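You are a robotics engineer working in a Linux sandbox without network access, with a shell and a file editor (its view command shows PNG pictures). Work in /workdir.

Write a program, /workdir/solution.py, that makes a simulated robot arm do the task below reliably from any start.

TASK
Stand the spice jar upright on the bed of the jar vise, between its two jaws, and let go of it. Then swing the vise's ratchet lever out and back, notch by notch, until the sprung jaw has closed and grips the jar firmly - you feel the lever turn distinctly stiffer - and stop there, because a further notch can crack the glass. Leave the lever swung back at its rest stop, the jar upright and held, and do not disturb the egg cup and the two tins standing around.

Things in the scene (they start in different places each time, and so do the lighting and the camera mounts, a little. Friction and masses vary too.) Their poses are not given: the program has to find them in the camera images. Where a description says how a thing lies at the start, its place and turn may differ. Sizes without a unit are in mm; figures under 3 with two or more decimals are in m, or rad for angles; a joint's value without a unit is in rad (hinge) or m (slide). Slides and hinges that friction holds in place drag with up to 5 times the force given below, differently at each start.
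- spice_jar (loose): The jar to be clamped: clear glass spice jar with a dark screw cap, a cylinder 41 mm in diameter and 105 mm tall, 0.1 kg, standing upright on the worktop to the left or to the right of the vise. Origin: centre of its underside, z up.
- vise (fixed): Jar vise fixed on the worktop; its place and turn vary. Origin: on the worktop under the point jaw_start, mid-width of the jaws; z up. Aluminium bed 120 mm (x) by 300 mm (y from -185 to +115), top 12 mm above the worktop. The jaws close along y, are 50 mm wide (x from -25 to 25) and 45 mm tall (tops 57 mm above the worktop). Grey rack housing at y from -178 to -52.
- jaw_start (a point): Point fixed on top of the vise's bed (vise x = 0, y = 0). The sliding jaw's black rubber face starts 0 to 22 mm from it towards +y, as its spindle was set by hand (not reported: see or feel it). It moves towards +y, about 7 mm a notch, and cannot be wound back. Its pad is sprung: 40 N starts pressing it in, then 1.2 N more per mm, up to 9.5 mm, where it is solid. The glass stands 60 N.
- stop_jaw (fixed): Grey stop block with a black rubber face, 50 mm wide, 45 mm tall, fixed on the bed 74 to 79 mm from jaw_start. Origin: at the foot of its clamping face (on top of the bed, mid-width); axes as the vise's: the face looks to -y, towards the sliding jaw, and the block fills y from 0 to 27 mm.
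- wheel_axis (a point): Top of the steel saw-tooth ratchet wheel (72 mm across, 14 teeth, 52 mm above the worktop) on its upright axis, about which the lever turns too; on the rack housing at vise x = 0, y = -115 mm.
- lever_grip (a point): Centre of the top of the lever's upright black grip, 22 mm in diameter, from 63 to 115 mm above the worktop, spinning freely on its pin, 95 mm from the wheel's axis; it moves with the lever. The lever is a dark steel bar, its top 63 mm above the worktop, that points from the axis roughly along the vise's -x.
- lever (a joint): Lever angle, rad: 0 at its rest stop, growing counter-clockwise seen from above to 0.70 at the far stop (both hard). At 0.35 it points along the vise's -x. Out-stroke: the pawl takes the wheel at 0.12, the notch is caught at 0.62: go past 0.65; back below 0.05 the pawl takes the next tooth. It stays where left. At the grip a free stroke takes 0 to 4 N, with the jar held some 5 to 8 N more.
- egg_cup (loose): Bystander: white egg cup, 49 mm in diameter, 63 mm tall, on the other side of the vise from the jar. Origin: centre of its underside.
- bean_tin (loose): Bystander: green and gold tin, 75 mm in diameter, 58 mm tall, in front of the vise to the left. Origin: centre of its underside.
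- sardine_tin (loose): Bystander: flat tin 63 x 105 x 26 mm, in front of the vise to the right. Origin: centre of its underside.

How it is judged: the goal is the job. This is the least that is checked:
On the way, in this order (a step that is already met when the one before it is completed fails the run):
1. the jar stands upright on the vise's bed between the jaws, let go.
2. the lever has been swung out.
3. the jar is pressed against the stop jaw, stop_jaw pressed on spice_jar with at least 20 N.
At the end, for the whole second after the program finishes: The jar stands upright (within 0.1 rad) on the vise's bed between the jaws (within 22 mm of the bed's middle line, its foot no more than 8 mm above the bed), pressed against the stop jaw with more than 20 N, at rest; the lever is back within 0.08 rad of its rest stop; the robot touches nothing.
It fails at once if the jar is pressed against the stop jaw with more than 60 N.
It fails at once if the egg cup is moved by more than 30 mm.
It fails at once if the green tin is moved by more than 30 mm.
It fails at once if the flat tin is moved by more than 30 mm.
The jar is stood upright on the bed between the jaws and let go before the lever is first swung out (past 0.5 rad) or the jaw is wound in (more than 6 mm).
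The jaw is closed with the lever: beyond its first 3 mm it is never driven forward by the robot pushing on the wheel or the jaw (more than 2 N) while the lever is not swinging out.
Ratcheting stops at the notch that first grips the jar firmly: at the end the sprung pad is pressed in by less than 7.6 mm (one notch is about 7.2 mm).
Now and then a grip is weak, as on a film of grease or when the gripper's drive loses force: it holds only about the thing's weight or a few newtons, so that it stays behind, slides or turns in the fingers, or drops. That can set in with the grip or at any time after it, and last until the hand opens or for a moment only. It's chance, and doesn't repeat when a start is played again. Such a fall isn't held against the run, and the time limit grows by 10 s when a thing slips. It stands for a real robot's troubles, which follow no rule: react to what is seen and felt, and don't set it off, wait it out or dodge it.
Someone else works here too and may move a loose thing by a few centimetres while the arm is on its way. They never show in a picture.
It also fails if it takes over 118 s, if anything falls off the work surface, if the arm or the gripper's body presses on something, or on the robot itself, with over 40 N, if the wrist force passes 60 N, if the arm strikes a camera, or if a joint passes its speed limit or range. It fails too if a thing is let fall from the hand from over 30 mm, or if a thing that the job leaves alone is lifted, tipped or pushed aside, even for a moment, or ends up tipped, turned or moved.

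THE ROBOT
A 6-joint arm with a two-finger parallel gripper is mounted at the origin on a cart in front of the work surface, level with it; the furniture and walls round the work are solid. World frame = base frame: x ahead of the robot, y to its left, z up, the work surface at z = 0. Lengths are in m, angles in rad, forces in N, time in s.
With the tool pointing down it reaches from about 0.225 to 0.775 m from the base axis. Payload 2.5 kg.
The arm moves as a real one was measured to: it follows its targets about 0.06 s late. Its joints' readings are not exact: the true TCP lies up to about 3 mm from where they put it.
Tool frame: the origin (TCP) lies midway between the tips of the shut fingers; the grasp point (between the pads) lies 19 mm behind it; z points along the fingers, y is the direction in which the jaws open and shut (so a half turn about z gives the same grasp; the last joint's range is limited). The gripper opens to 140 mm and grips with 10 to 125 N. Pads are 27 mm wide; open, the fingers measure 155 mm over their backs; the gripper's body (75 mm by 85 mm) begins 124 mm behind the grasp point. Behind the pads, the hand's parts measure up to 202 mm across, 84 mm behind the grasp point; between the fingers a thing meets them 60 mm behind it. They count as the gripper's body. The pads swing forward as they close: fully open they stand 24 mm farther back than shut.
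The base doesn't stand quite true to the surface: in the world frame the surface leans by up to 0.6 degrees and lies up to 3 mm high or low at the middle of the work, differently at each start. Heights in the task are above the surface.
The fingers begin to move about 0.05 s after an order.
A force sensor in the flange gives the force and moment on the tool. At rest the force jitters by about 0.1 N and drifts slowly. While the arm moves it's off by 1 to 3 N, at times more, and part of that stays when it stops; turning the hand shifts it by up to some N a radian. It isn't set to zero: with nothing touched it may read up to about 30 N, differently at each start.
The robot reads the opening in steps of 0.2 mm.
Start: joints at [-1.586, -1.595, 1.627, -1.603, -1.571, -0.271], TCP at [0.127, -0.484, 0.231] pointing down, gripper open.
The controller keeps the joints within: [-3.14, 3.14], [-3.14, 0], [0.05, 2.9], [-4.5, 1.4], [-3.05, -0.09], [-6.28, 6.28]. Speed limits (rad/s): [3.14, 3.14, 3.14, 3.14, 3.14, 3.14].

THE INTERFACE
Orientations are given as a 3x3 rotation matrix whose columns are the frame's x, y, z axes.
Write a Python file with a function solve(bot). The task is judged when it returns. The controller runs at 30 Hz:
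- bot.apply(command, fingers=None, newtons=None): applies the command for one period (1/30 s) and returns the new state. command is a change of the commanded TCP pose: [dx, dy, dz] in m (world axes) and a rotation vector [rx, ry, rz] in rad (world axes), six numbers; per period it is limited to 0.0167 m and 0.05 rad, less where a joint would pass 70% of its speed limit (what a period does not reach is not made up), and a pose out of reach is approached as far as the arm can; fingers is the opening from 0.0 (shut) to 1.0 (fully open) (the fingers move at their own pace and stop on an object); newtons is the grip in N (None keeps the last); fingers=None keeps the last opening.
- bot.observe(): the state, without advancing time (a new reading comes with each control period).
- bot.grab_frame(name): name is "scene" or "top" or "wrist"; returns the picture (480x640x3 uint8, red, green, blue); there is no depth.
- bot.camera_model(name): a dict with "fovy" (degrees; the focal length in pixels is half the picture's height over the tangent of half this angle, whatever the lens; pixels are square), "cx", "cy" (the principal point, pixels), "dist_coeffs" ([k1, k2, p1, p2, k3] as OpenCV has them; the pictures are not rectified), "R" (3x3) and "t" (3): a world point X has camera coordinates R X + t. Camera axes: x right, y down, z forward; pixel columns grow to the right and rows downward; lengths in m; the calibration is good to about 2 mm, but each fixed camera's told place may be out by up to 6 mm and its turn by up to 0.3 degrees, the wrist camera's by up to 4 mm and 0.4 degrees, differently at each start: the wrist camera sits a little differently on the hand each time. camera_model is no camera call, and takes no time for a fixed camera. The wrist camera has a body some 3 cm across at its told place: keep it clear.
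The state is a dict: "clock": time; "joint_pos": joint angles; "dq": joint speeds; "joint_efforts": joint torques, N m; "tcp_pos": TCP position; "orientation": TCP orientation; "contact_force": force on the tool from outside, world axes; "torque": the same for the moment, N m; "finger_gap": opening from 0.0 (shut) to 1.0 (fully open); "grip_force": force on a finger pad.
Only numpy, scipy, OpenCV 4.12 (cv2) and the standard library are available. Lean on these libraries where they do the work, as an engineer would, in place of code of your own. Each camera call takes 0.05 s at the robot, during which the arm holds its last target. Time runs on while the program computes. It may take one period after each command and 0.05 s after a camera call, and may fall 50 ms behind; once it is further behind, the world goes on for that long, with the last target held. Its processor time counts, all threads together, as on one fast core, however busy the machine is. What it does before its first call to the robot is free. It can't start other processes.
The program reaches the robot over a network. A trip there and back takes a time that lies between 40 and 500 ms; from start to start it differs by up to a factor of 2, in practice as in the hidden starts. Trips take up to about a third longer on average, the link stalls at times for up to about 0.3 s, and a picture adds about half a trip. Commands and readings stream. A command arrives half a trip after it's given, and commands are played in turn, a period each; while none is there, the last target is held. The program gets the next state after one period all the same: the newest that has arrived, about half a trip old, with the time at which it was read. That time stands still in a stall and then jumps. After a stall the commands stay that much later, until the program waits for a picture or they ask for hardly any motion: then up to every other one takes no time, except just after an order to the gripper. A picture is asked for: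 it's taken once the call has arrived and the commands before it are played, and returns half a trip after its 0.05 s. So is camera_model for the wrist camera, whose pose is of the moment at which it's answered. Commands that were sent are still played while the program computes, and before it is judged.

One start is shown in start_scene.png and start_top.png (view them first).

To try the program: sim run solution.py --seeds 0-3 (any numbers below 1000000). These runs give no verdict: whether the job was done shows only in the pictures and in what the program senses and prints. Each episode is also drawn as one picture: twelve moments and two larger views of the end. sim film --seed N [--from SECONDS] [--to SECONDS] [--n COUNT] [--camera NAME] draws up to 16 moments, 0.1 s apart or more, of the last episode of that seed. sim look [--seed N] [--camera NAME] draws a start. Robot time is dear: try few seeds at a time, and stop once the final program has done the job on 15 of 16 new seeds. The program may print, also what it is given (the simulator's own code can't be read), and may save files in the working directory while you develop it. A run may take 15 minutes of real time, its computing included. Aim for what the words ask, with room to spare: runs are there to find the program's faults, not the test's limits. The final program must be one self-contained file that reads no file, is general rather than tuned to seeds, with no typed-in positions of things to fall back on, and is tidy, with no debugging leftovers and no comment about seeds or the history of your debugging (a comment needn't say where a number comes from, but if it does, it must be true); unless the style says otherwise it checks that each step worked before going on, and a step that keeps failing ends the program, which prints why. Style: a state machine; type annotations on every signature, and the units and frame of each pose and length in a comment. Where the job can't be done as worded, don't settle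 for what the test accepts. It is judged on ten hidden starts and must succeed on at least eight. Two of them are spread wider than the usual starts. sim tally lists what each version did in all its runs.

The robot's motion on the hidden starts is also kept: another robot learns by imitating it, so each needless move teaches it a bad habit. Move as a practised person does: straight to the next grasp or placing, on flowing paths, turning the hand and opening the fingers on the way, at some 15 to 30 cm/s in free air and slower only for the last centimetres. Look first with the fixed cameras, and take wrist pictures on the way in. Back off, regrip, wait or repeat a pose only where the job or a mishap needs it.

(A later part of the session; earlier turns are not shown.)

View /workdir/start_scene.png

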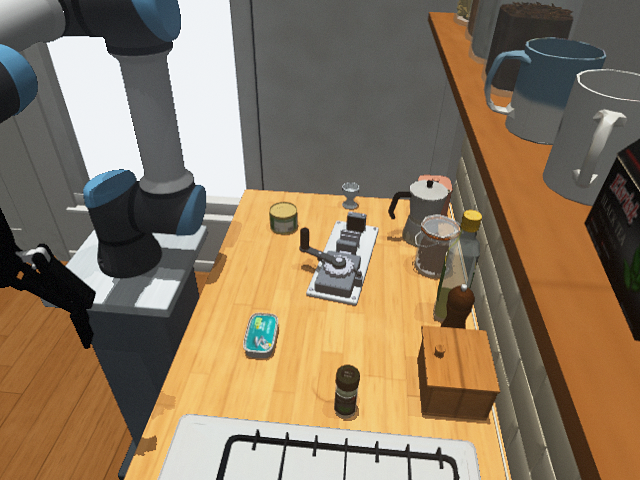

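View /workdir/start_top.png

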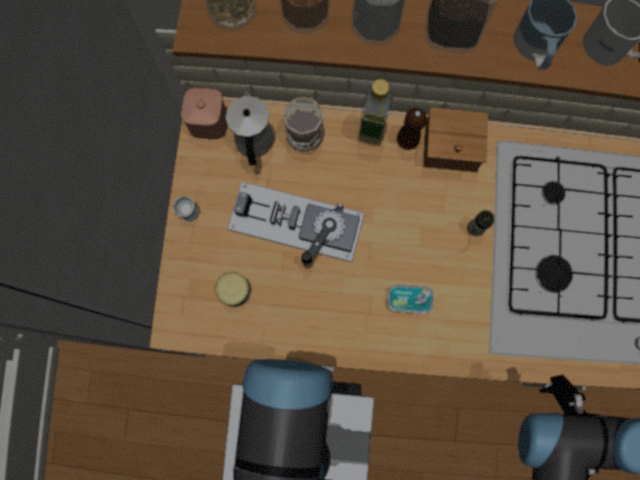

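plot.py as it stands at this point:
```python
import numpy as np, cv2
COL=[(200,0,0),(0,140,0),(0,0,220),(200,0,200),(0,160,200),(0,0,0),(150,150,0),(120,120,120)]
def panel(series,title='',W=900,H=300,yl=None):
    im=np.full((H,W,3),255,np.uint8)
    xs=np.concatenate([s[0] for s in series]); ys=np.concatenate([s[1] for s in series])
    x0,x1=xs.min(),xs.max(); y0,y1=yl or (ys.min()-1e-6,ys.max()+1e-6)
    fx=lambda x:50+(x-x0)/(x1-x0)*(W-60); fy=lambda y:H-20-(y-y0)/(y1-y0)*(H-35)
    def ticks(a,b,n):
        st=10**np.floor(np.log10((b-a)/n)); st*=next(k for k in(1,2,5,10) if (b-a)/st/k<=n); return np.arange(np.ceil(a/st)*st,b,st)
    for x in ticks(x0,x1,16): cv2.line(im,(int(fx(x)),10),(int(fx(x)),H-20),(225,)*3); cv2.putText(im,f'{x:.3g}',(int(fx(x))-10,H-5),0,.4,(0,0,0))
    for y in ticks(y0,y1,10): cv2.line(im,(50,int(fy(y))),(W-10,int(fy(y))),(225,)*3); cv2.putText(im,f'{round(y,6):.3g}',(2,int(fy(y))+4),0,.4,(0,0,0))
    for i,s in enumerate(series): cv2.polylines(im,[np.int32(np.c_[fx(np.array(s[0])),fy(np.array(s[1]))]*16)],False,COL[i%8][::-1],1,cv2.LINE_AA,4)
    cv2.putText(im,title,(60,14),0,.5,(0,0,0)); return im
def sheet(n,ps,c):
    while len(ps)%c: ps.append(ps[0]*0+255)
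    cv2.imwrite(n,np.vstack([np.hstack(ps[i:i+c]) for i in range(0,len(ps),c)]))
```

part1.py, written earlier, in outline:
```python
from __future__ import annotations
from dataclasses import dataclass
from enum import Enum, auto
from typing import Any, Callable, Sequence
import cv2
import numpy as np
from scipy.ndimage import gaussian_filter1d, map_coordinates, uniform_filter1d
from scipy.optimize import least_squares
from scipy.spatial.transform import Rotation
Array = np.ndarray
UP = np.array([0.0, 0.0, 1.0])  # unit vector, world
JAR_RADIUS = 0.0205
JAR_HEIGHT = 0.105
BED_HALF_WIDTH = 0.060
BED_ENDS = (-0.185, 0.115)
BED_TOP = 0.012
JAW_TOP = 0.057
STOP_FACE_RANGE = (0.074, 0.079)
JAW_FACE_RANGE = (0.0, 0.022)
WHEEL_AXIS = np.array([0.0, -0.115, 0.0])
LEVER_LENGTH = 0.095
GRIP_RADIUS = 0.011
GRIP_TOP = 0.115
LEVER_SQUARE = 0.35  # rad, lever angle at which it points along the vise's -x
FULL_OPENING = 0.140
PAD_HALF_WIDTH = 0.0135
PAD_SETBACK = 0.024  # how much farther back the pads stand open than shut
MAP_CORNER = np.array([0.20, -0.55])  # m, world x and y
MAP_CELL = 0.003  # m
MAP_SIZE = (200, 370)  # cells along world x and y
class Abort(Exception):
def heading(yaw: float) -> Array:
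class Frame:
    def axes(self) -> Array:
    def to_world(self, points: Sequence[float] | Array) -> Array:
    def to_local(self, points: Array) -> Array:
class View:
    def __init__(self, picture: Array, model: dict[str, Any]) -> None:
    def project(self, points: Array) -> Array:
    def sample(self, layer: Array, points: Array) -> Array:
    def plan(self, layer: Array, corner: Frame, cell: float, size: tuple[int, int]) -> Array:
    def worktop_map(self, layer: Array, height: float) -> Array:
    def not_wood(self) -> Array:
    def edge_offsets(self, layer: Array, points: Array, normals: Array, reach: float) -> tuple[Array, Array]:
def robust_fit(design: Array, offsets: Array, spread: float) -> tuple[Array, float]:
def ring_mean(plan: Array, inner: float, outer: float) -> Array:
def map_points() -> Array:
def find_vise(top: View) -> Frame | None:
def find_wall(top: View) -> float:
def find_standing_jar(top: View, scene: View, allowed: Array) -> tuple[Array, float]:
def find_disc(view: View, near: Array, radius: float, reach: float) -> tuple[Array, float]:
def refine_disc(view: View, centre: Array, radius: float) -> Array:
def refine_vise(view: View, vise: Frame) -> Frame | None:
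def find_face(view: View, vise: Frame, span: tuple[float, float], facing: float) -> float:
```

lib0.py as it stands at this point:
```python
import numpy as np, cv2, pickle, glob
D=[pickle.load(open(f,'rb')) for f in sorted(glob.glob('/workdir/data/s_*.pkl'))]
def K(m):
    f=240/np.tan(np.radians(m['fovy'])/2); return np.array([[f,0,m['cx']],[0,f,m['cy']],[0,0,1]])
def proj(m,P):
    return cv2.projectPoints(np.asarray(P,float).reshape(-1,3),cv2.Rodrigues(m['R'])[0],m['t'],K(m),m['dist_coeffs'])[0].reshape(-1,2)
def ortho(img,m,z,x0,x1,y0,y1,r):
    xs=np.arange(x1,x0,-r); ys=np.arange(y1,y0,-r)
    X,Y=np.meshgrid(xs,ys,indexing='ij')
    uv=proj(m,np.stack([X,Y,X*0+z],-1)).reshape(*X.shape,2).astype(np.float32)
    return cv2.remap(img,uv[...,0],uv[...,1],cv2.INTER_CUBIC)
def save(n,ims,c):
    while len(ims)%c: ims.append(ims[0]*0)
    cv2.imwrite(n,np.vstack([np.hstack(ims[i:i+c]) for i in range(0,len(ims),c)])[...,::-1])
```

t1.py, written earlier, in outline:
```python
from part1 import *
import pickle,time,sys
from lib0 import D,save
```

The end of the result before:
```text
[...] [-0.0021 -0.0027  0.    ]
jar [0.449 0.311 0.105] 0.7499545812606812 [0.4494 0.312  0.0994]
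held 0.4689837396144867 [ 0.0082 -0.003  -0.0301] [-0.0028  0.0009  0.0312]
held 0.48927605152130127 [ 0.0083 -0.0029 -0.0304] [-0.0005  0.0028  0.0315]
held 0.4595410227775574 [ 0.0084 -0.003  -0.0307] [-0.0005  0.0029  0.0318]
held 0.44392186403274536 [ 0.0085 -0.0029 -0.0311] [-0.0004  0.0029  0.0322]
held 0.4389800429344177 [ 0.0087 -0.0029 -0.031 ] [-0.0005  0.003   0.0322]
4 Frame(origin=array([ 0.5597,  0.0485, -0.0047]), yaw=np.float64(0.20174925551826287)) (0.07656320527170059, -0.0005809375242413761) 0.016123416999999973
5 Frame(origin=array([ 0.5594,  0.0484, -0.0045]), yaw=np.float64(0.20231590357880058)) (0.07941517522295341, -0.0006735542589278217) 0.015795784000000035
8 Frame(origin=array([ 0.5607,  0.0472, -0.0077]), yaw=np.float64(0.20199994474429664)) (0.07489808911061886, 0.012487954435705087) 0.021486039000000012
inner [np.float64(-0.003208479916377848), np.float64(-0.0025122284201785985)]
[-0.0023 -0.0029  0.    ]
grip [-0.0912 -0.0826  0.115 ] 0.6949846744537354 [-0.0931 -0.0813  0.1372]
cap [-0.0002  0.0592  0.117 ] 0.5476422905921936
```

```bash
cd /workdir; sed -i "/print('inner',inner)/d" part1.py; cat > part2.py <<'E'


# ---------------------------------------------------------------- moving

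RATE = 30.0  # Hz
TURN_SPEED = 1.2  # rad/s
Leg = tuple[Array, float]  # a hand pose and the speed (m/s) on the way to it


def hand_pose(place: Array, yaw: float, lean: float) -> Array:
    """Hand pose from the TCP's place (m, world) and two angles (rad)."""
    return np.r_[place, yaw, lean]


def attitude(pose: Array) -> Rotation:
    """The tool frame's orientation (world) at a hand pose."""
    return Rotation.from_euler("ZYX", [pose[3], -pose[4], np.pi])


def smoothed(path: Array, window: int) -> Array:
    """A path of one row a period with its start, corners and end rounded over 2 window periods."""
    path = np.pad(path, ((window - 1, window - 1), (0, 0)), "edge")
    for _ in range(2):
        path = uniform_filter1d(path, window, axis=0, mode="nearest")
    return path[1:]


class Arm:
    """The robot, with the hand pose last commanded and the state last read."""

    def __init__(self, bot: Any) -> None:
        self.bot = bot
        self.state: dict[str, Any] = bot.observe()
        yaw, pitch, _ = Rotation.from_matrix(self.state["orientation"]).as_euler("ZYX")
        self.pose = hand_pose(self.tcp, yaw, -pitch)
        self.fixed_cameras = {name: bot.camera_model(name) for name in ("top", "scene")}
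        self.wrist_camera = bot.camera_model("wrist")
        # The wrist camera on the hand: a point X (m, tool) has camera coordinates turn X + shift.
        self.camera_turn = self.wrist_camera["R"] @ self.state["orientation"]
        self.camera_shift = self.wrist_camera["R"] @ self.tcp + self.wrist_camera["t"]
        self.camera_checked = False

    @property
    def tcp(self) -> Array:
        """The TCP as last read (m, world)."""
        return np.asarray(self.state["tcp_pos"])

    @property
    def gap(self) -> float:
        """The fingers' opening as last read (m)."""
        return self.state["finger_gap"] * FULL_OPENING

    def step(self, pose: Array, gap: float | None = None, newtons: float | None = None) -> None:
        """Command a hand pose for one period, and optionally an opening (m) and a grip (N)."""
        turn = (attitude(pose) * attitude(self.pose).inv()).as_rotvec()
        fingers = None if gap is None else gap / FULL_OPENING
        self.state = self.bot.apply(np.r_[pose[:3] - self.pose[:3], turn], fingers, newtons)
        self.pose = pose.copy()

    def glide(self, legs: Sequence[Leg], gap: float | None = None,
              interrupt: Callable[[], bool] | None = None) -> bool:
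        """Flow through the legs without stopping; brake and return False if interrupt() comes true."""
        corners = [self.pose]
        for pose, speed in legs:
            change = pose - corners[-1]
            duration = max(np.linalg.norm(change[:3]) / speed, np.linalg.norm(change[3:]) / TURN_SPEED)
            corners.extend(np.linspace(corners[-1], pose, int(duration * RATE) + 2)[1:])
        for pose in smoothed(np.array(corners), 6):
            stride = pose - self.pose
            self.step(pose, gap)
            gap = None
            if interrupt is not None and interrupt():
                for share in np.linspace(0.85, 0.15, 6):
                    self.step(self.pose + share * stride)
                return False
        return True

    def work_fingers(self, gap: float, newtons: float | None, done: Callable[[], bool]) -> bool:
        """Order an opening (m) and a grip (N), and hold still until done() or for 1.5 s at most."""
        self.step(self.pose, gap, newtons)
        for _ in range(int(1.5 * RATE)):
            if done():
                return True
            self.step(self.pose)
        return False

    def fixed_view(self, name: str) -> View:
        """A new picture from a fixed camera."""
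        return View(self.bot.grab_frame(name), self.fixed_cameras[name])

    def wrist_view(self) -> View:
        """A new wrist picture. The first, taken with the fingers open, corrects the camera's place."""
        picture = self.bot.grab_frame("wrist")
        self.state = self.bot.observe()
        axes = self.state["orientation"]
        turn = self.camera_turn @ axes.T

        def view() -> View:
            return View(picture, {**self.wrist_camera, "R": turn, "t": self.camera_shift - turn @ self.tcp})

        if not self.camera_checked:
            slip = find_camera_slip(view(), self.tcp, axes, self.gap)
            print('slip',slip)
            self.camera_shift = self.camera_shift + self.camera_turn @ slip.clip(-0.006, 0.006)
            self.camera_checked = True
        return view()
E
cat > ex3b.py <<'E'

LEAN=np.radians(15)
def grip_at(v,a): return v.to_world(WHEEL_AXIS+LEVER_LENGTH*heading(np.pi-.35+a))
def solve(bot):
    np.set_printoptions(precision=4,suppress=True)
    a=Arm(bot); top,scene=a.fixed_view('top'),a.fixed_view('scene')
    v=find_vise(top); w=find_wall(top); P=map_points(); q=v.to_local(P)
    ok=~((q[...,0]>-.12)&(q[...,0]<.06)&(q[...,1]>-.185)&(q[...,1]<.115))&(P[...,1]<w)
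    j,s=find_standing_jar(top,scene,ok); print(v,j,s)
    V=lambda x,y,z:hand_pose(v.to_world([x,y,z]),v.yaw,LEAN)
    yaw=1.3 if j[1]>.2 else v.yaw; e=heading(yaw); J=lambda b,z:hand_pose(j*[1,1,0]-b*e+z*UP,yaw,LEAN)
    a.glide([(np.array([.38,-.2,.23,-.5,LEAN/2]),.3),(J(.04,.15),.3)],.084)
    vw=a.wrist_view(); j,s=find_disc(vw,j+.105*UP,.0205,.07); j=refine_disc(vw,j,.0205); print('jar',j,s)
    a.glide([(J(.01,.115),.15),(J(0,.066),.12)]); a.work_fingers(0,15,lambda:a.state['grip_force']>8)
    a.glide([(J(0,.2),.25),(V(-.06,.05,.2),.25),(V(-.06,.05,.14),.25)])
    vw=a.wrist_view(); c,s=find_disc(vw,a.tcp+.036*UP,.0205,.02); c=refine_disc(vw,c,.0205); v=refine_vise(vw,v)
    sf,jf=find_face(vw,v,STOP_FACE_RANGE,-1),find_face(vw,v,JAW_FACE_RANGE,1); print('held',c-a.tcp,s,v,sf,jf,'notches',(sf-jf-.041)/.00718)
    y=sf-.0205-.0055; z=.078-v.origin[2]
    a.glide([(V(-.025,y,z+.03),.15),(V(0,y,z+.014),.1),(V(0,y,z+.004),.06)])
    f0=a.state['contact_force'][2]
    for i in range(90):
        p=a.pose.copy(); p[2]=min(p[2],max(p[2]-.0005,a.tcp[2]-.0022)); a.step(p)
        if a.state['contact_force'][2]-f0>4: break
    p=a.pose.copy(); p[2]=a.tcp[2]; print('down',i,p[2]); a.step(p)
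    a.work_fingers(.063,None,lambda:a.gap>.05)
    a.glide([(V(-.015,y,.15),.2),(V(-.11,-.082,.15),.25)])
    vw=a.wrist_view(); v=refine_vise(vw,v); g,s=find_disc(vw,grip_at(v,0)+.115*UP,.011,.02); l=v.to_local(g)-WHEEL_AXIS; a0=.35-np.arctan2(l[1],-l[0]); print(v,l,s,a0)
    G=lambda b,z:hand_pose(g*[1,1,0]-b*heading(v.yaw)+z*UP,v.yaw,LEAN)
    a.glide([(G(.005,.125),.15),(G(0,.083),.12)],.05); a.work_fingers(0,30,lambda:a.state['grip_force']>20)
    for i in range(10): a.step(a.pose)
    p0=a.pose.copy(); cur=a0
    def swing(to,sp):
        nonlocal cur
        for x in smoothed(np.linspace(cur,to,int(abs(to-cur)*.095/sp*30)+2)[:,None],4)[:,0]:
            p=p0.copy(); p[:3]+=grip_at(v,x)-grip_at(v,a0); a.step(p)
        cur=to
        for i in range(10): a.step(a.pose)
    import pickle; print('META',[*v.origin.tolist(),float(v.yaw),float(a0),*p0[:3].tolist()])
    n=int(np.ceil((sf-jf-.041)/.00718))
    swing(-.03,.02)
    for k in range(n):
        swing(.72,.05); swing(0,.05); a.wrist_view()
    swing(.3,.04); swing(-.03,.04)
    a.work_fingers(.05,None,lambda:a.gap>.04); a.glide([(G(.01,.16),.2)]); a.wrist_view()
E
cat part1.py part2.py ex3b.py rec.py > ex3.py; sim run ex3.py --seeds 0-1 | tee ex3.txt
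```

```text
seed 0: ran (33.28 s, 0.07 s of it while the program computed)
  peaks (forces smoothed over 0.04 s; joint_speed as a share of its limit): {'wrist_N': 23.24, 'joint_speed': 0.23}
  printed:
    LOG /workdir/logs/1376677_1434.pkl
    Frame(origin=array([ 0.5242, -0.0543,  0.    ]), yaw=np.float64(-0.20943951023931956)) [ 0.635 -0.229  0.   ] 1.1575219631195068
    slip [-0.0028  0.0006  0.    ]
    jar [ 0.6387 -0.2321  0.1035] 0.7812344431877136
    held [-0.0021 -0.0002  0.0351] 0.5036740899085999 Frame(origin=array([ 0.5237, -0.0513, -0.002 ]), yaw=np.float64(-0.2081773784521938)) 0.07894325869960106 0.018870010985195074 notches 2.656441185850416
    down 24 0.07906567836988693
    Frame(origin=array([ 0.5223, -0.0535, -0.0019]), yaw=np.float64(-0.20865347951994095)) [-0.0908  0.0302  0.115 ] 0.7081590890884399 0.02880997440991101
    META [0.5222651241827777, -0.05346864957395749, -0.00194972403890974, -0.20865347951994095, 0.02880997440991101, 0.41587424132345857, -0.11761750465610978, 0.08310606060606071]
seed 1: ran (46.95 s, 0.06 s of it while the program computed)
  peaks (forces smoothed over 0.04 s; joint_speed as a share of its limit): {'wrist_N': 29.66, 'joint_speed': 0.24}
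  printed:
    LOG /workdir/logs/1376677_1435.pkl
    Frame(origin=array([0.5553, 0.0525, 0.    ]), yaw=np.float64(0.20943951023931956)) [0.452 0.311 0.   ] 1.1873728036880493
    slip [-0.0021 -0.0027  0.    ]
    jar [0.4525 0.315  0.1002] 0.7441596388816833
    held [-0.0019 -0.0002  0.0325] 0.47814783453941345 Frame(origin=array([ 0.5623,  0.0461, -0.005 ]), yaw=np.float64(0.2019509838069379)) 0.07662369967885806 -0.0005827246506172161 notches 5.042677483213827
    down 29 0.07745725248451148
    Frame(origin=array([ 0.5621,  0.0442, -0.0065]), yaw=np.float64(0.20210585607743384)) [-0.0906  0.0308  0.115 ] 0.7364276647567749 0.022207923613553726
    META [0.5621460221064182, 0.04415576616611183, -0.006455827688386474, 0.20210585607743384, 0.022207923613553726, 0.49025498100243875, -0.05650728113815657, 0.0831060606060606]
seed 0 drawn, picture: /workdir/pics/film_25_0.png
seed 1 drawn, picture: /workdir/pics/film_25_1.png
2 run
```

```bash
cd /workdir; mv logs/*1434.pkl logs/e0.pkl; mv logs/*1435.pkl logs/e1.pkl; cat > lv.py <<'E'
import sys,pickle,re
from plot import *
from part1 import *
metas=[eval(l.split('META')[1]) for l in open('ex3.txt') if 'META' in l]
cols=[]
for f,m in zip(('e0','e1'),metas):
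    st,pics,ms=pickle.load(open(f'logs/{f}.pkl','rb')); i0=[i for i,s in enumerate(st) if s[2]==30][0]
    st=st[i0-3:pics[-1][3]-25]; S=[s[3] for s in st]; g=lambda k:np.array([s[k] for s in S]); t=g('clock')
    v=Frame(np.array(m[:3]),m[3]); a0=m[4]; p0=np.array(m[5:]); hub=p0-.095*heading(v.yaw+np.pi-.35+a0)
    r=(g('tcp_pos')-hub)@v.axes(); ang=.35-np.arctan2(r[:,1],-r[:,0])
    F=(g('contact_force')-g('contact_force')[:3].mean(0)); T=(g('torque')-g('torque')[:3].mean(0))
    tan=np.array([heading(v.yaw+np.pi*1.5-.35+x) for x in ang]); rad=np.cross(tan,UP)
    Tt=(T@v.axes()); Fv=F@v.axes()
    Ft=-(F*tan).sum(1); 
    cols.append([panel([(t,ang*20),(t,Ft),(t,(F*rad).sum(1)),(t,F[:,2])],'ang*20, Ft, Fr, Fz'),panel([(t,Tt[:,i]) for i in range(3)],'T vise'),panel([(ang,Ft)],'Ft vs ang',yl=(-8,16)),panel([(ang,(T*rad).sum(1)/.22*-1)],'T vs ang',yl=(-16,16)),panel([(t,g('finger_gap')*140),(t,g('grip_force')),(t,np.hypot(r[:,0],r[:,1])*1000-70)],'gap grip',yl=(18,36))])
sheet('pics/a.png',[c[i] for i in range(5) for c in cols],2)
E
python3 lv.py; python3 -c "
import pickle,cv2
from lib0 import save
ims=[]
for f in('e0','e1'):
    st,pics,ms=pickle.load(open(f'logs/{f}.pkl','rb')); ims+=[p[1] for p in pics[5:]][-4:]
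save('pics/b.png',ims,4)"
```

View /workdir/pics/a.png

View /workdir/pics/b.png

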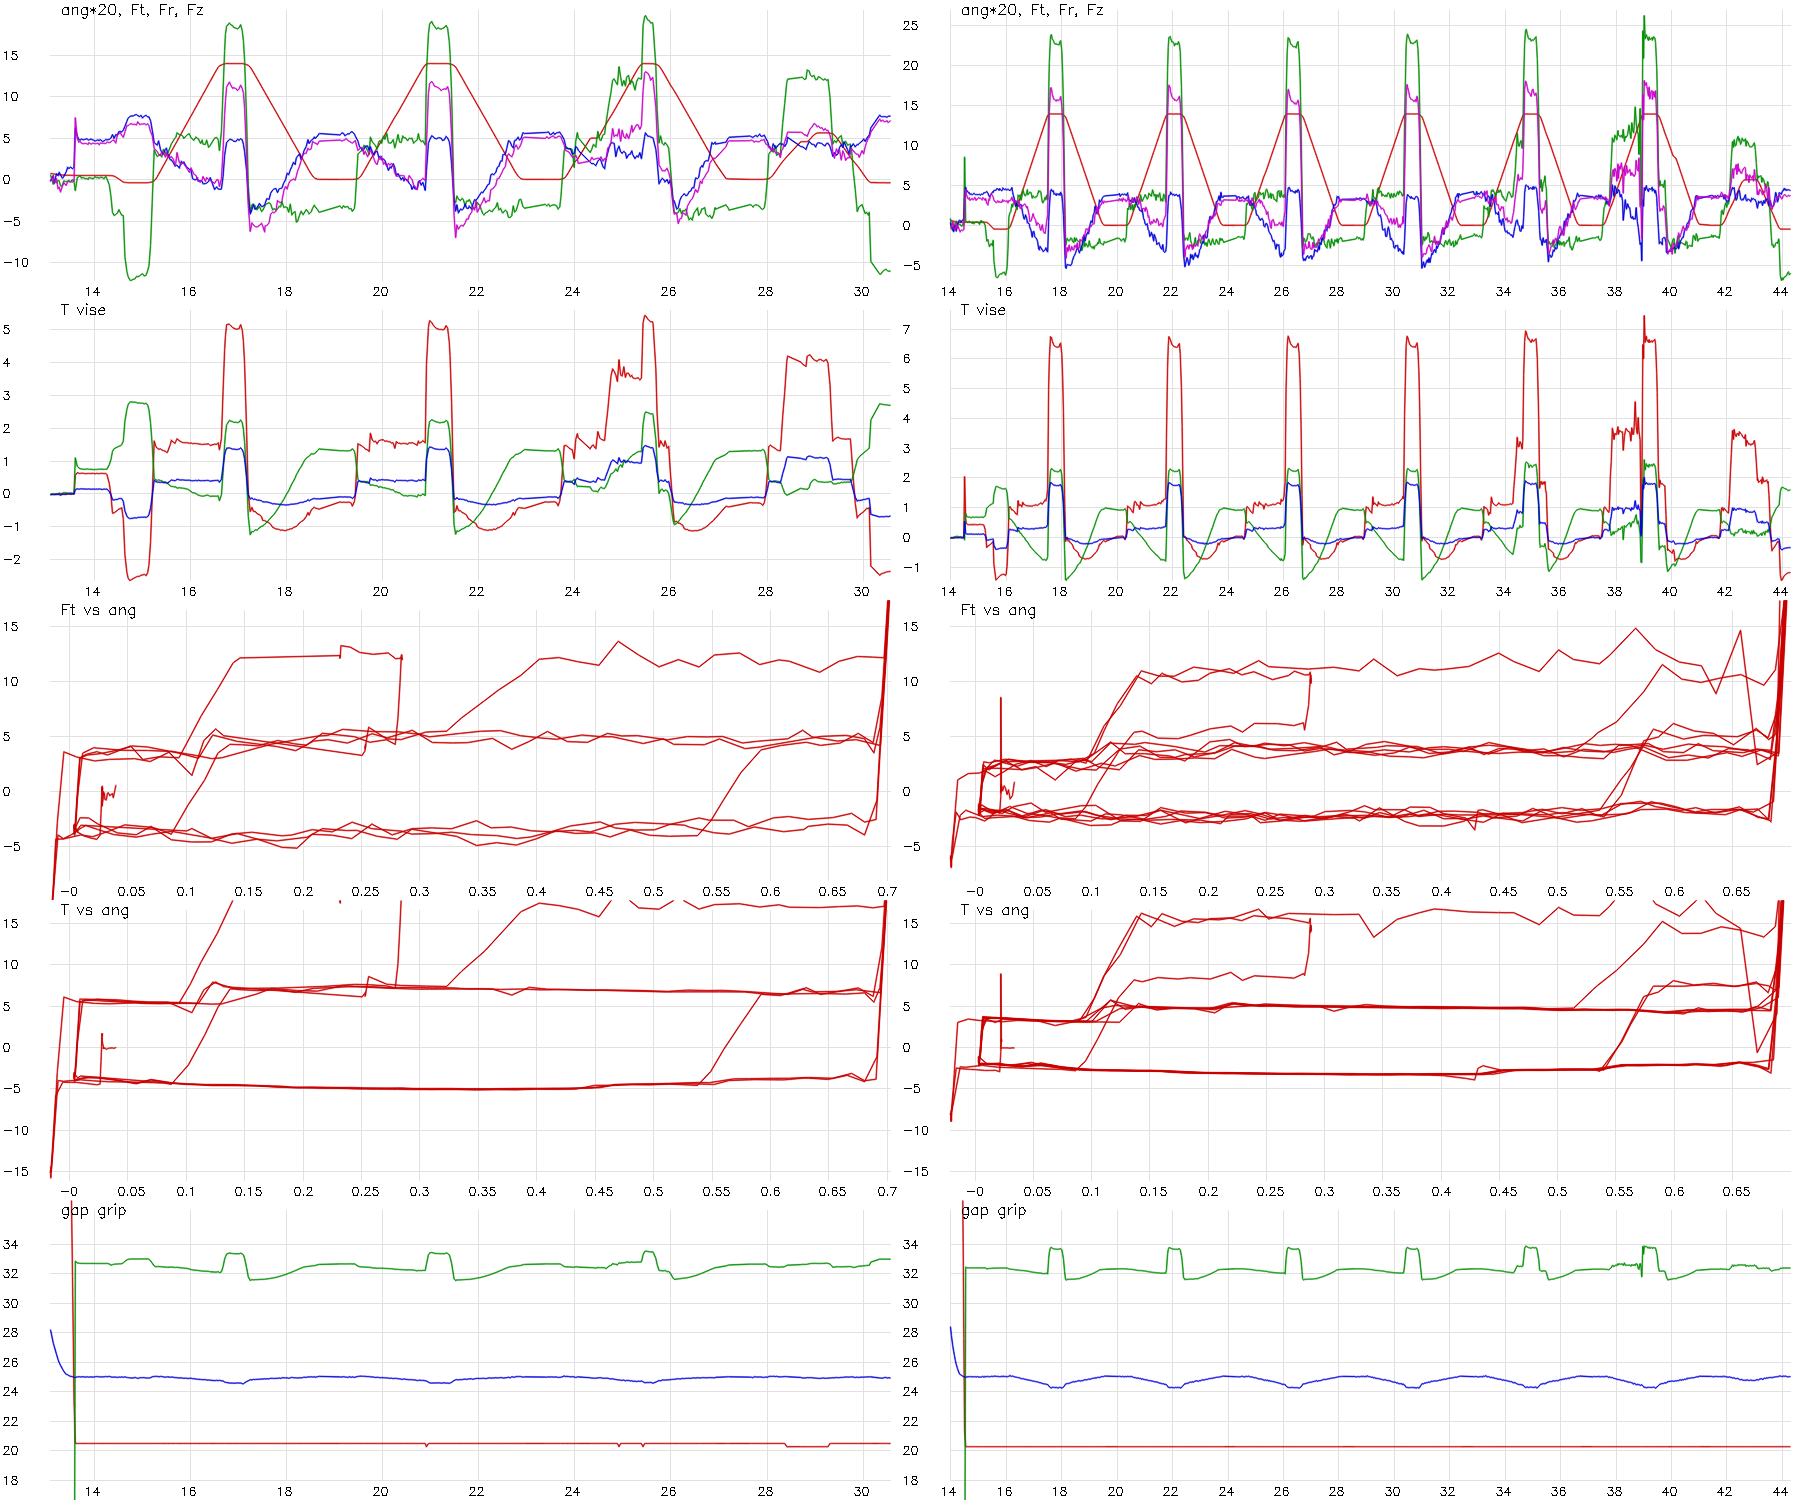

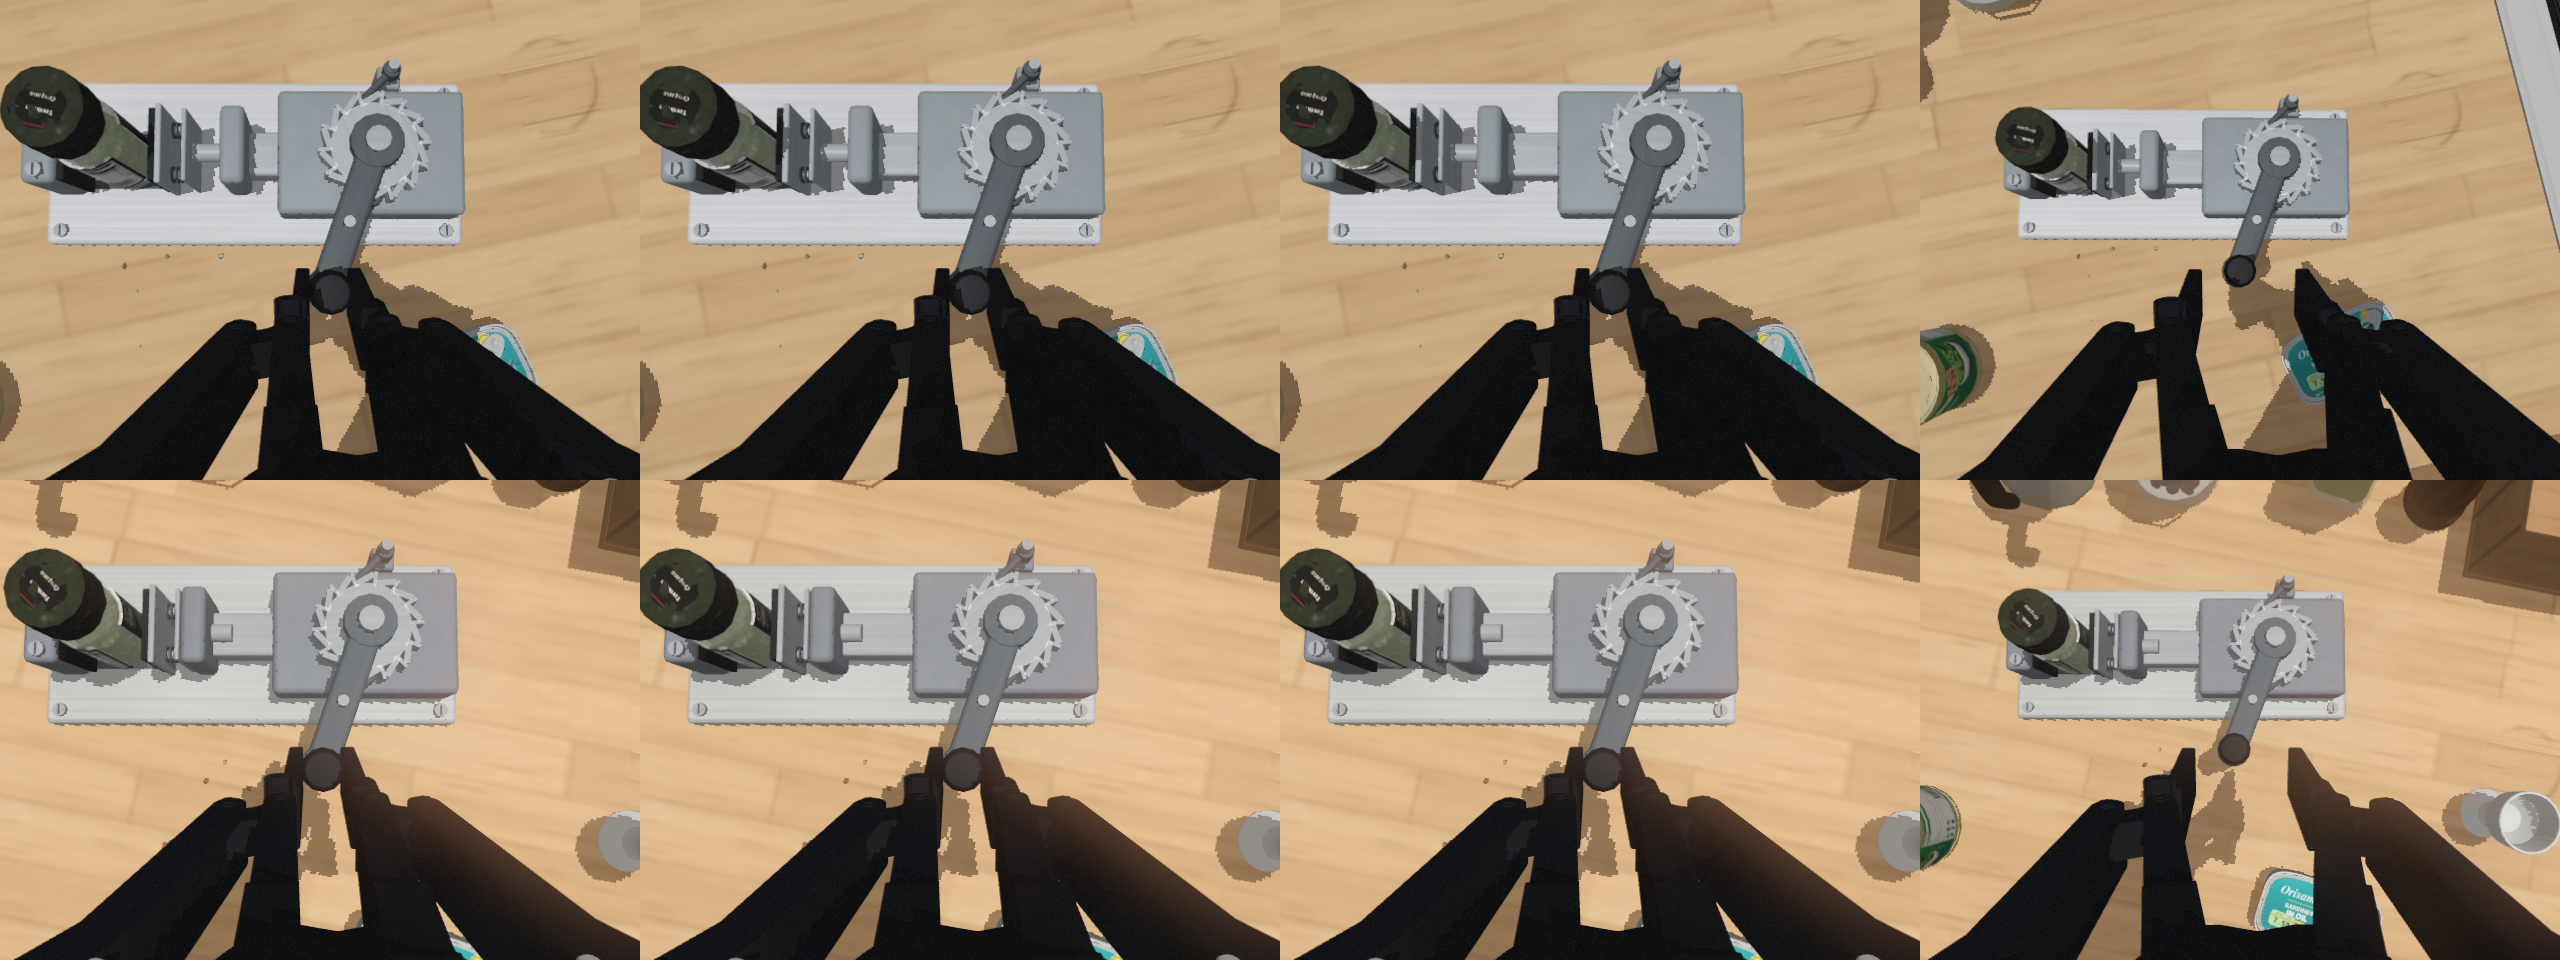

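```bash
cd /workdir; cat > t2.py <<'E'
from t1 import *
from plot import *
ps=[]
for f in ('e0','e1'):
    st,pics,ms=pickle.load(open(f'logs/{f}.pkl','rb'))
    v0=find_vise(View(pics[0][1],[m for m in ms if m[0]=='top'][0][1]))
    for i in (3,4,5):
        w,s=wview(pics,ms,i); v=refine_vise(w,v0); ser=[]; print(v)
        for pts,n in (([[-.06,y,0] for y in np.linspace(-.185,.115,100)],[-1,0,0]),([[.06,y,0] for y in np.linspace(-.185,.115,100)],[1,0,0]),([[x,.115,0] for x in np.linspace(-.06,.06,100)],[0,1,0]),([[x,-.185,0] for x in np.linspace(-.06,.06,100)],[0,-1,0])):
            pts=np.array(pts);n=np.array(n,float); fl=(v.to_local(w.eye)-pts)@n>0; pts[:,2]=np.where(fl,0,.012)
            o,_=w.edge_offsets(w.rgb[...,0]-w.rgb[...,2],v.to_world(pts),np.tile(v.axes()@n,(100,1)),.005); ser.append((np.arange(100),o*1000))
        ps.append(panel(ser,f'{f} {i} r:-x g:+x b:+y m:-y',W=600,yl=(-4,4)))
    ser=[]
    for i in range(5,len(pics)-1):
        w,s=wview(pics,ms,i); ys=np.linspace(-.03,.05,400)
        P=np.array([[[x,y,.057] for y in ys] for x in np.linspace(-.005,.005,9)]); ser.append((ys*1000,w.sample(w.rgb[...,1],v.to_world(P)).mean(0)))
    ps+= [panel(ser[-3:],W=1800)]
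cv2.imwrite('pics/a.png',np.vstack([np.hstack(ps[:3]),ps[3],np.hstack(ps[4:7]),ps[7]]))
E
python3 t2.py
```

View /workdir/pics/a.png

```text
Frame(origin=array([ 0.5209, -0.0513, -0.0027]), yaw=np.float64(-0.20807972824985949))
Frame(origin=array([ 0.5195, -0.0535, -0.0027]), yaw=np.float64(-0.2085813020951843))
Frame(origin=array([ 0.52  , -0.0543, -0.0017]), yaw=np.float64(-0.20934565892836923))
Frame(origin=array([ 0.5598,  0.0484, -0.0056]), yaw=np.float64(0.20192908671451962))
Frame(origin=array([ 0.5596,  0.0464, -0.007 ]), yaw=np.float64(0.20207840298600624))
Frame(origin=array([ 0.5603,  0.0463, -0.0057]), yaw=np.float64(0.2013960130290746))
```

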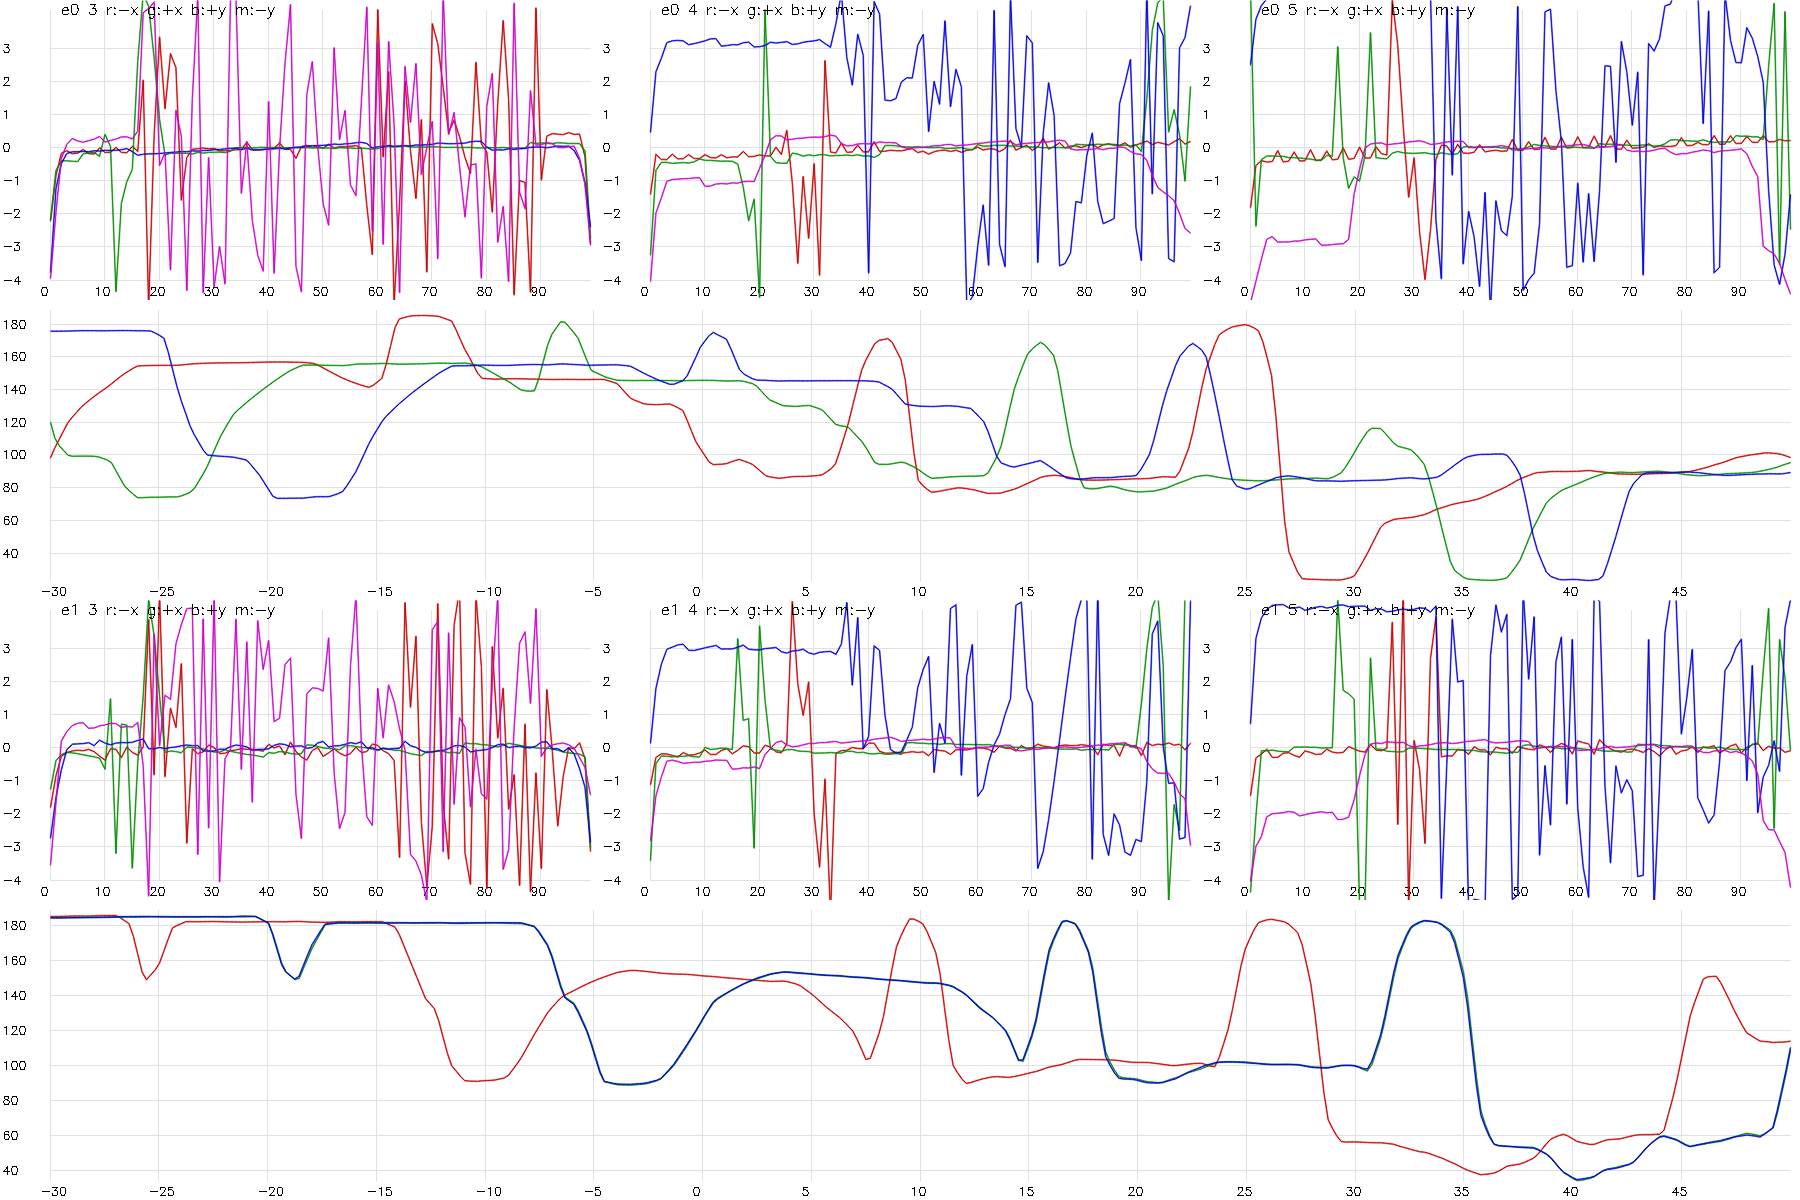

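```bash
cd /workdir; cat >> lv.py <<'E'
for i in range(len(t)):
    if 37.5<t[i]<40.3: print(round(t[i],3),round(ang[i],3),Ft[i].round(1),(-(T*rad).sum(1)/.33)[i].round(1),(F*rad).sum(1)[i].round(1),F[i,2].round(1),round(S[i]['grip_force'],1))
E
python3 lv.py; sim film --seed 1 --from 38.2 --to 39.7 --n 16 --camera wrist
```

```text
37.508 0.005 0.6 1.4 3.4 3.6 32.4
37.55 0.01 2.2 2.4 3.5 3.5 32.3
37.575 0.016 2.4 2.4 3.3 3.3 32.3
37.608 0.029 3.0 2.3 3.4 3.6 32.3
37.642 0.044 2.7 2.3 2.9 3.3 32.3
37.683 0.065 2.8 2.2 3.0 3.3 32.3
37.717 0.082 3.0 2.2 2.6 2.8 32.3
37.742 0.095 2.6 2.5 2.8 2.4 32.3
37.775 0.11 6.0 5.8 3.1 3.5 32.4
37.808 0.124 7.8 7.5 3.6 5.2 32.5
37.85 0.142 11.0 10.8 5.1 6.7 32.6
37.883 0.158 10.5 10.3 4.1 7.0 32.6
37.908 0.171 10.5 9.8 3.7 6.2 32.5
37.942 0.187 11.3 10.4 5.0 7.2 32.6
37.983 0.209 11.0 10.3 4.6 6.8 32.6
38.008 0.222 10.8 10.5 4.0 5.6 32.6
38.05 0.243 11.9 11.2 4.3 7.7 32.7
38.067 0.252 11.4 10.4 4.5 5.9 32.7
38.1 0.269 11.3 10.8 4.3 7.4 32.7
38.133 0.286 11.1 10.8 3.6 7.1 32.7
38.175 0.307 11.3 10.7 3.9 7.9 32.7
38.217 0.329 11.0 10.8 3.1 6.7 32.7
38.242 0.342 12.0 8.9 0.7 4.1 32.6
38.283 0.362 10.5 10.4 2.1 7.4 32.8
38.317 0.381 11.2 10.9 3.2 6.3 32.6
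38.342 0.394 11.0 11.2 2.5 6.7 32.6
38.358 0.402 11.1 11.1 2.1 7.6 32.6
38.4 0.424 11.4 11.0 2.7 6.6 32.6
38.45 0.449 12.6 10.9 2.2 6.9 32.6
38.475 0.462 11.8 10.9 2.3 7.1 32.6
38.517 0.484 10.9 9.9 1.0 6.3 32.6
38.55 0.5 12.9 11.3 0.9 6.7 32.7
38.575 0.513 12.0 10.7 1.2 6.4 32.6
38.617 0.536 11.6 10.7 0.8 6.4 32.6
38.633 0.544 12.4 11.4 0.9 6.2 32.7
38.675 0.567 14.8 14.0 0.9 6.4 32.6
38.708 0.584 12.9 11.6 2.3 8.2 32.7
38.75 0.604 11.8 10.6 0.5 7.0 32.7
38.783 0.623 11.4 12.2 -0.2 6.9 32.4
38.808 0.635 8.9 10.8 -1.0 8.5 32.3
38.85 0.657 14.7 9.6 -2.3 2.4 32.7
38.883 0.671 2.5 -0.4 -2.1 2.1 32.5
38.908 0.688 3.5 2.8 -4.4 -1.6 31.8
38.95 0.692 24.4 20.5 3.2 16.4 33.9
38.975 0.698 20.9 18.9 2.5 13.3 33.4
39.0 0.699 26.3 24.0 4.7 18.2 33.9
39.033 0.699 23.4 21.1 4.4 17.6 33.9
39.075 0.698 23.9 21.9 5.0 17.9 33.9
39.092 0.698 23.7 21.5 4.7 17.5 33.9
39.15 0.698 23.2 21.2 4.3 16.2 33.8
39.175 0.698 23.6 21.5 4.7 17.3 33.8
39.2 0.698 23.3 21.2 4.6 15.9 33.8
39.25 0.698 23.4 21.4 4.6 16.8 33.8
39.283 0.698 23.5 21.4 4.8 16.9 33.8
39.292 0.698 23.2 21.2 4.4 15.8 33.8
39.342 0.698 23.6 21.5 4.6 16.8 33.8
39.383 0.698 23.5 21.5 4.1 16.1 33.8
39.408 0.698 22.9 20.9 4.4 16.9 33.8
39.45 0.695 19.8 17.6 3.5 13.5 33.4
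39.467 0.694 17.2 15.4 2.3 12.5 33.3
39.508 0.689 7.5 6.7 -0.3 5.2 32.5
39.542 0.68 4.9 4.5 -2.3 2.5 32.2
39.567 0.67 5.6 5.3 -2.1 1.8 32.2
39.6 0.654 5.0 5.0 -2.0 2.1 32.2
39.65 0.629 5.1 5.1 -2.4 2.0 32.2
39.658 0.625 5.1 5.1 -1.6 1.9 32.2
39.692 0.608 4.8 5.0 -1.5 2.5 32.2
39.742 0.582 5.7 5.0 -1.5 2.1 32.2
39.783 0.562 2.2 1.9 -2.1 -0.0 32.0
39.8 0.554 1.2 0.5 -3.3 -1.0 31.8
39.842 0.536 -1.6 -1.9 -3.5 -3.5 31.6
39.85 0.532 -1.7 -1.8 -3.2 -3.5 31.6
39.85 0.532 -1.7 -1.8 -3.2 -3.5 31.6
39.85 0.532 -1.7 -1.8 -3.2 -3.5 31.6
39.975 0.469 -2.8 -1.8 -3.2 -2.7 31.7
40.008 0.452 -2.1 -1.8 -2.8 -3.5 31.7
40.05 0.436 -1.6 -1.4 -2.9 -2.1 31.7
40.075 0.431 -1.6 -1.6 -2.7 -2.2 31.7
40.108 0.428 -3.4 -2.6 -2.8 -2.4 31.7
40.142 0.421 -2.3 -2.5 -2.9 -2.5 31.7
40.183 0.402 -2.0 -2.2 -2.8 -2.4 31.7
40.208 0.39 -1.4 -2.2 -1.9 -1.5 31.8
40.242 0.373 -1.4 -2.1 -2.9 -0.9 31.8
40.275 0.356 -2.2 -2.1 -2.4 -1.5 31.8
picture: /workdir/pics/part_0_1.png
```

View /workdir/pics/part_0_1.png

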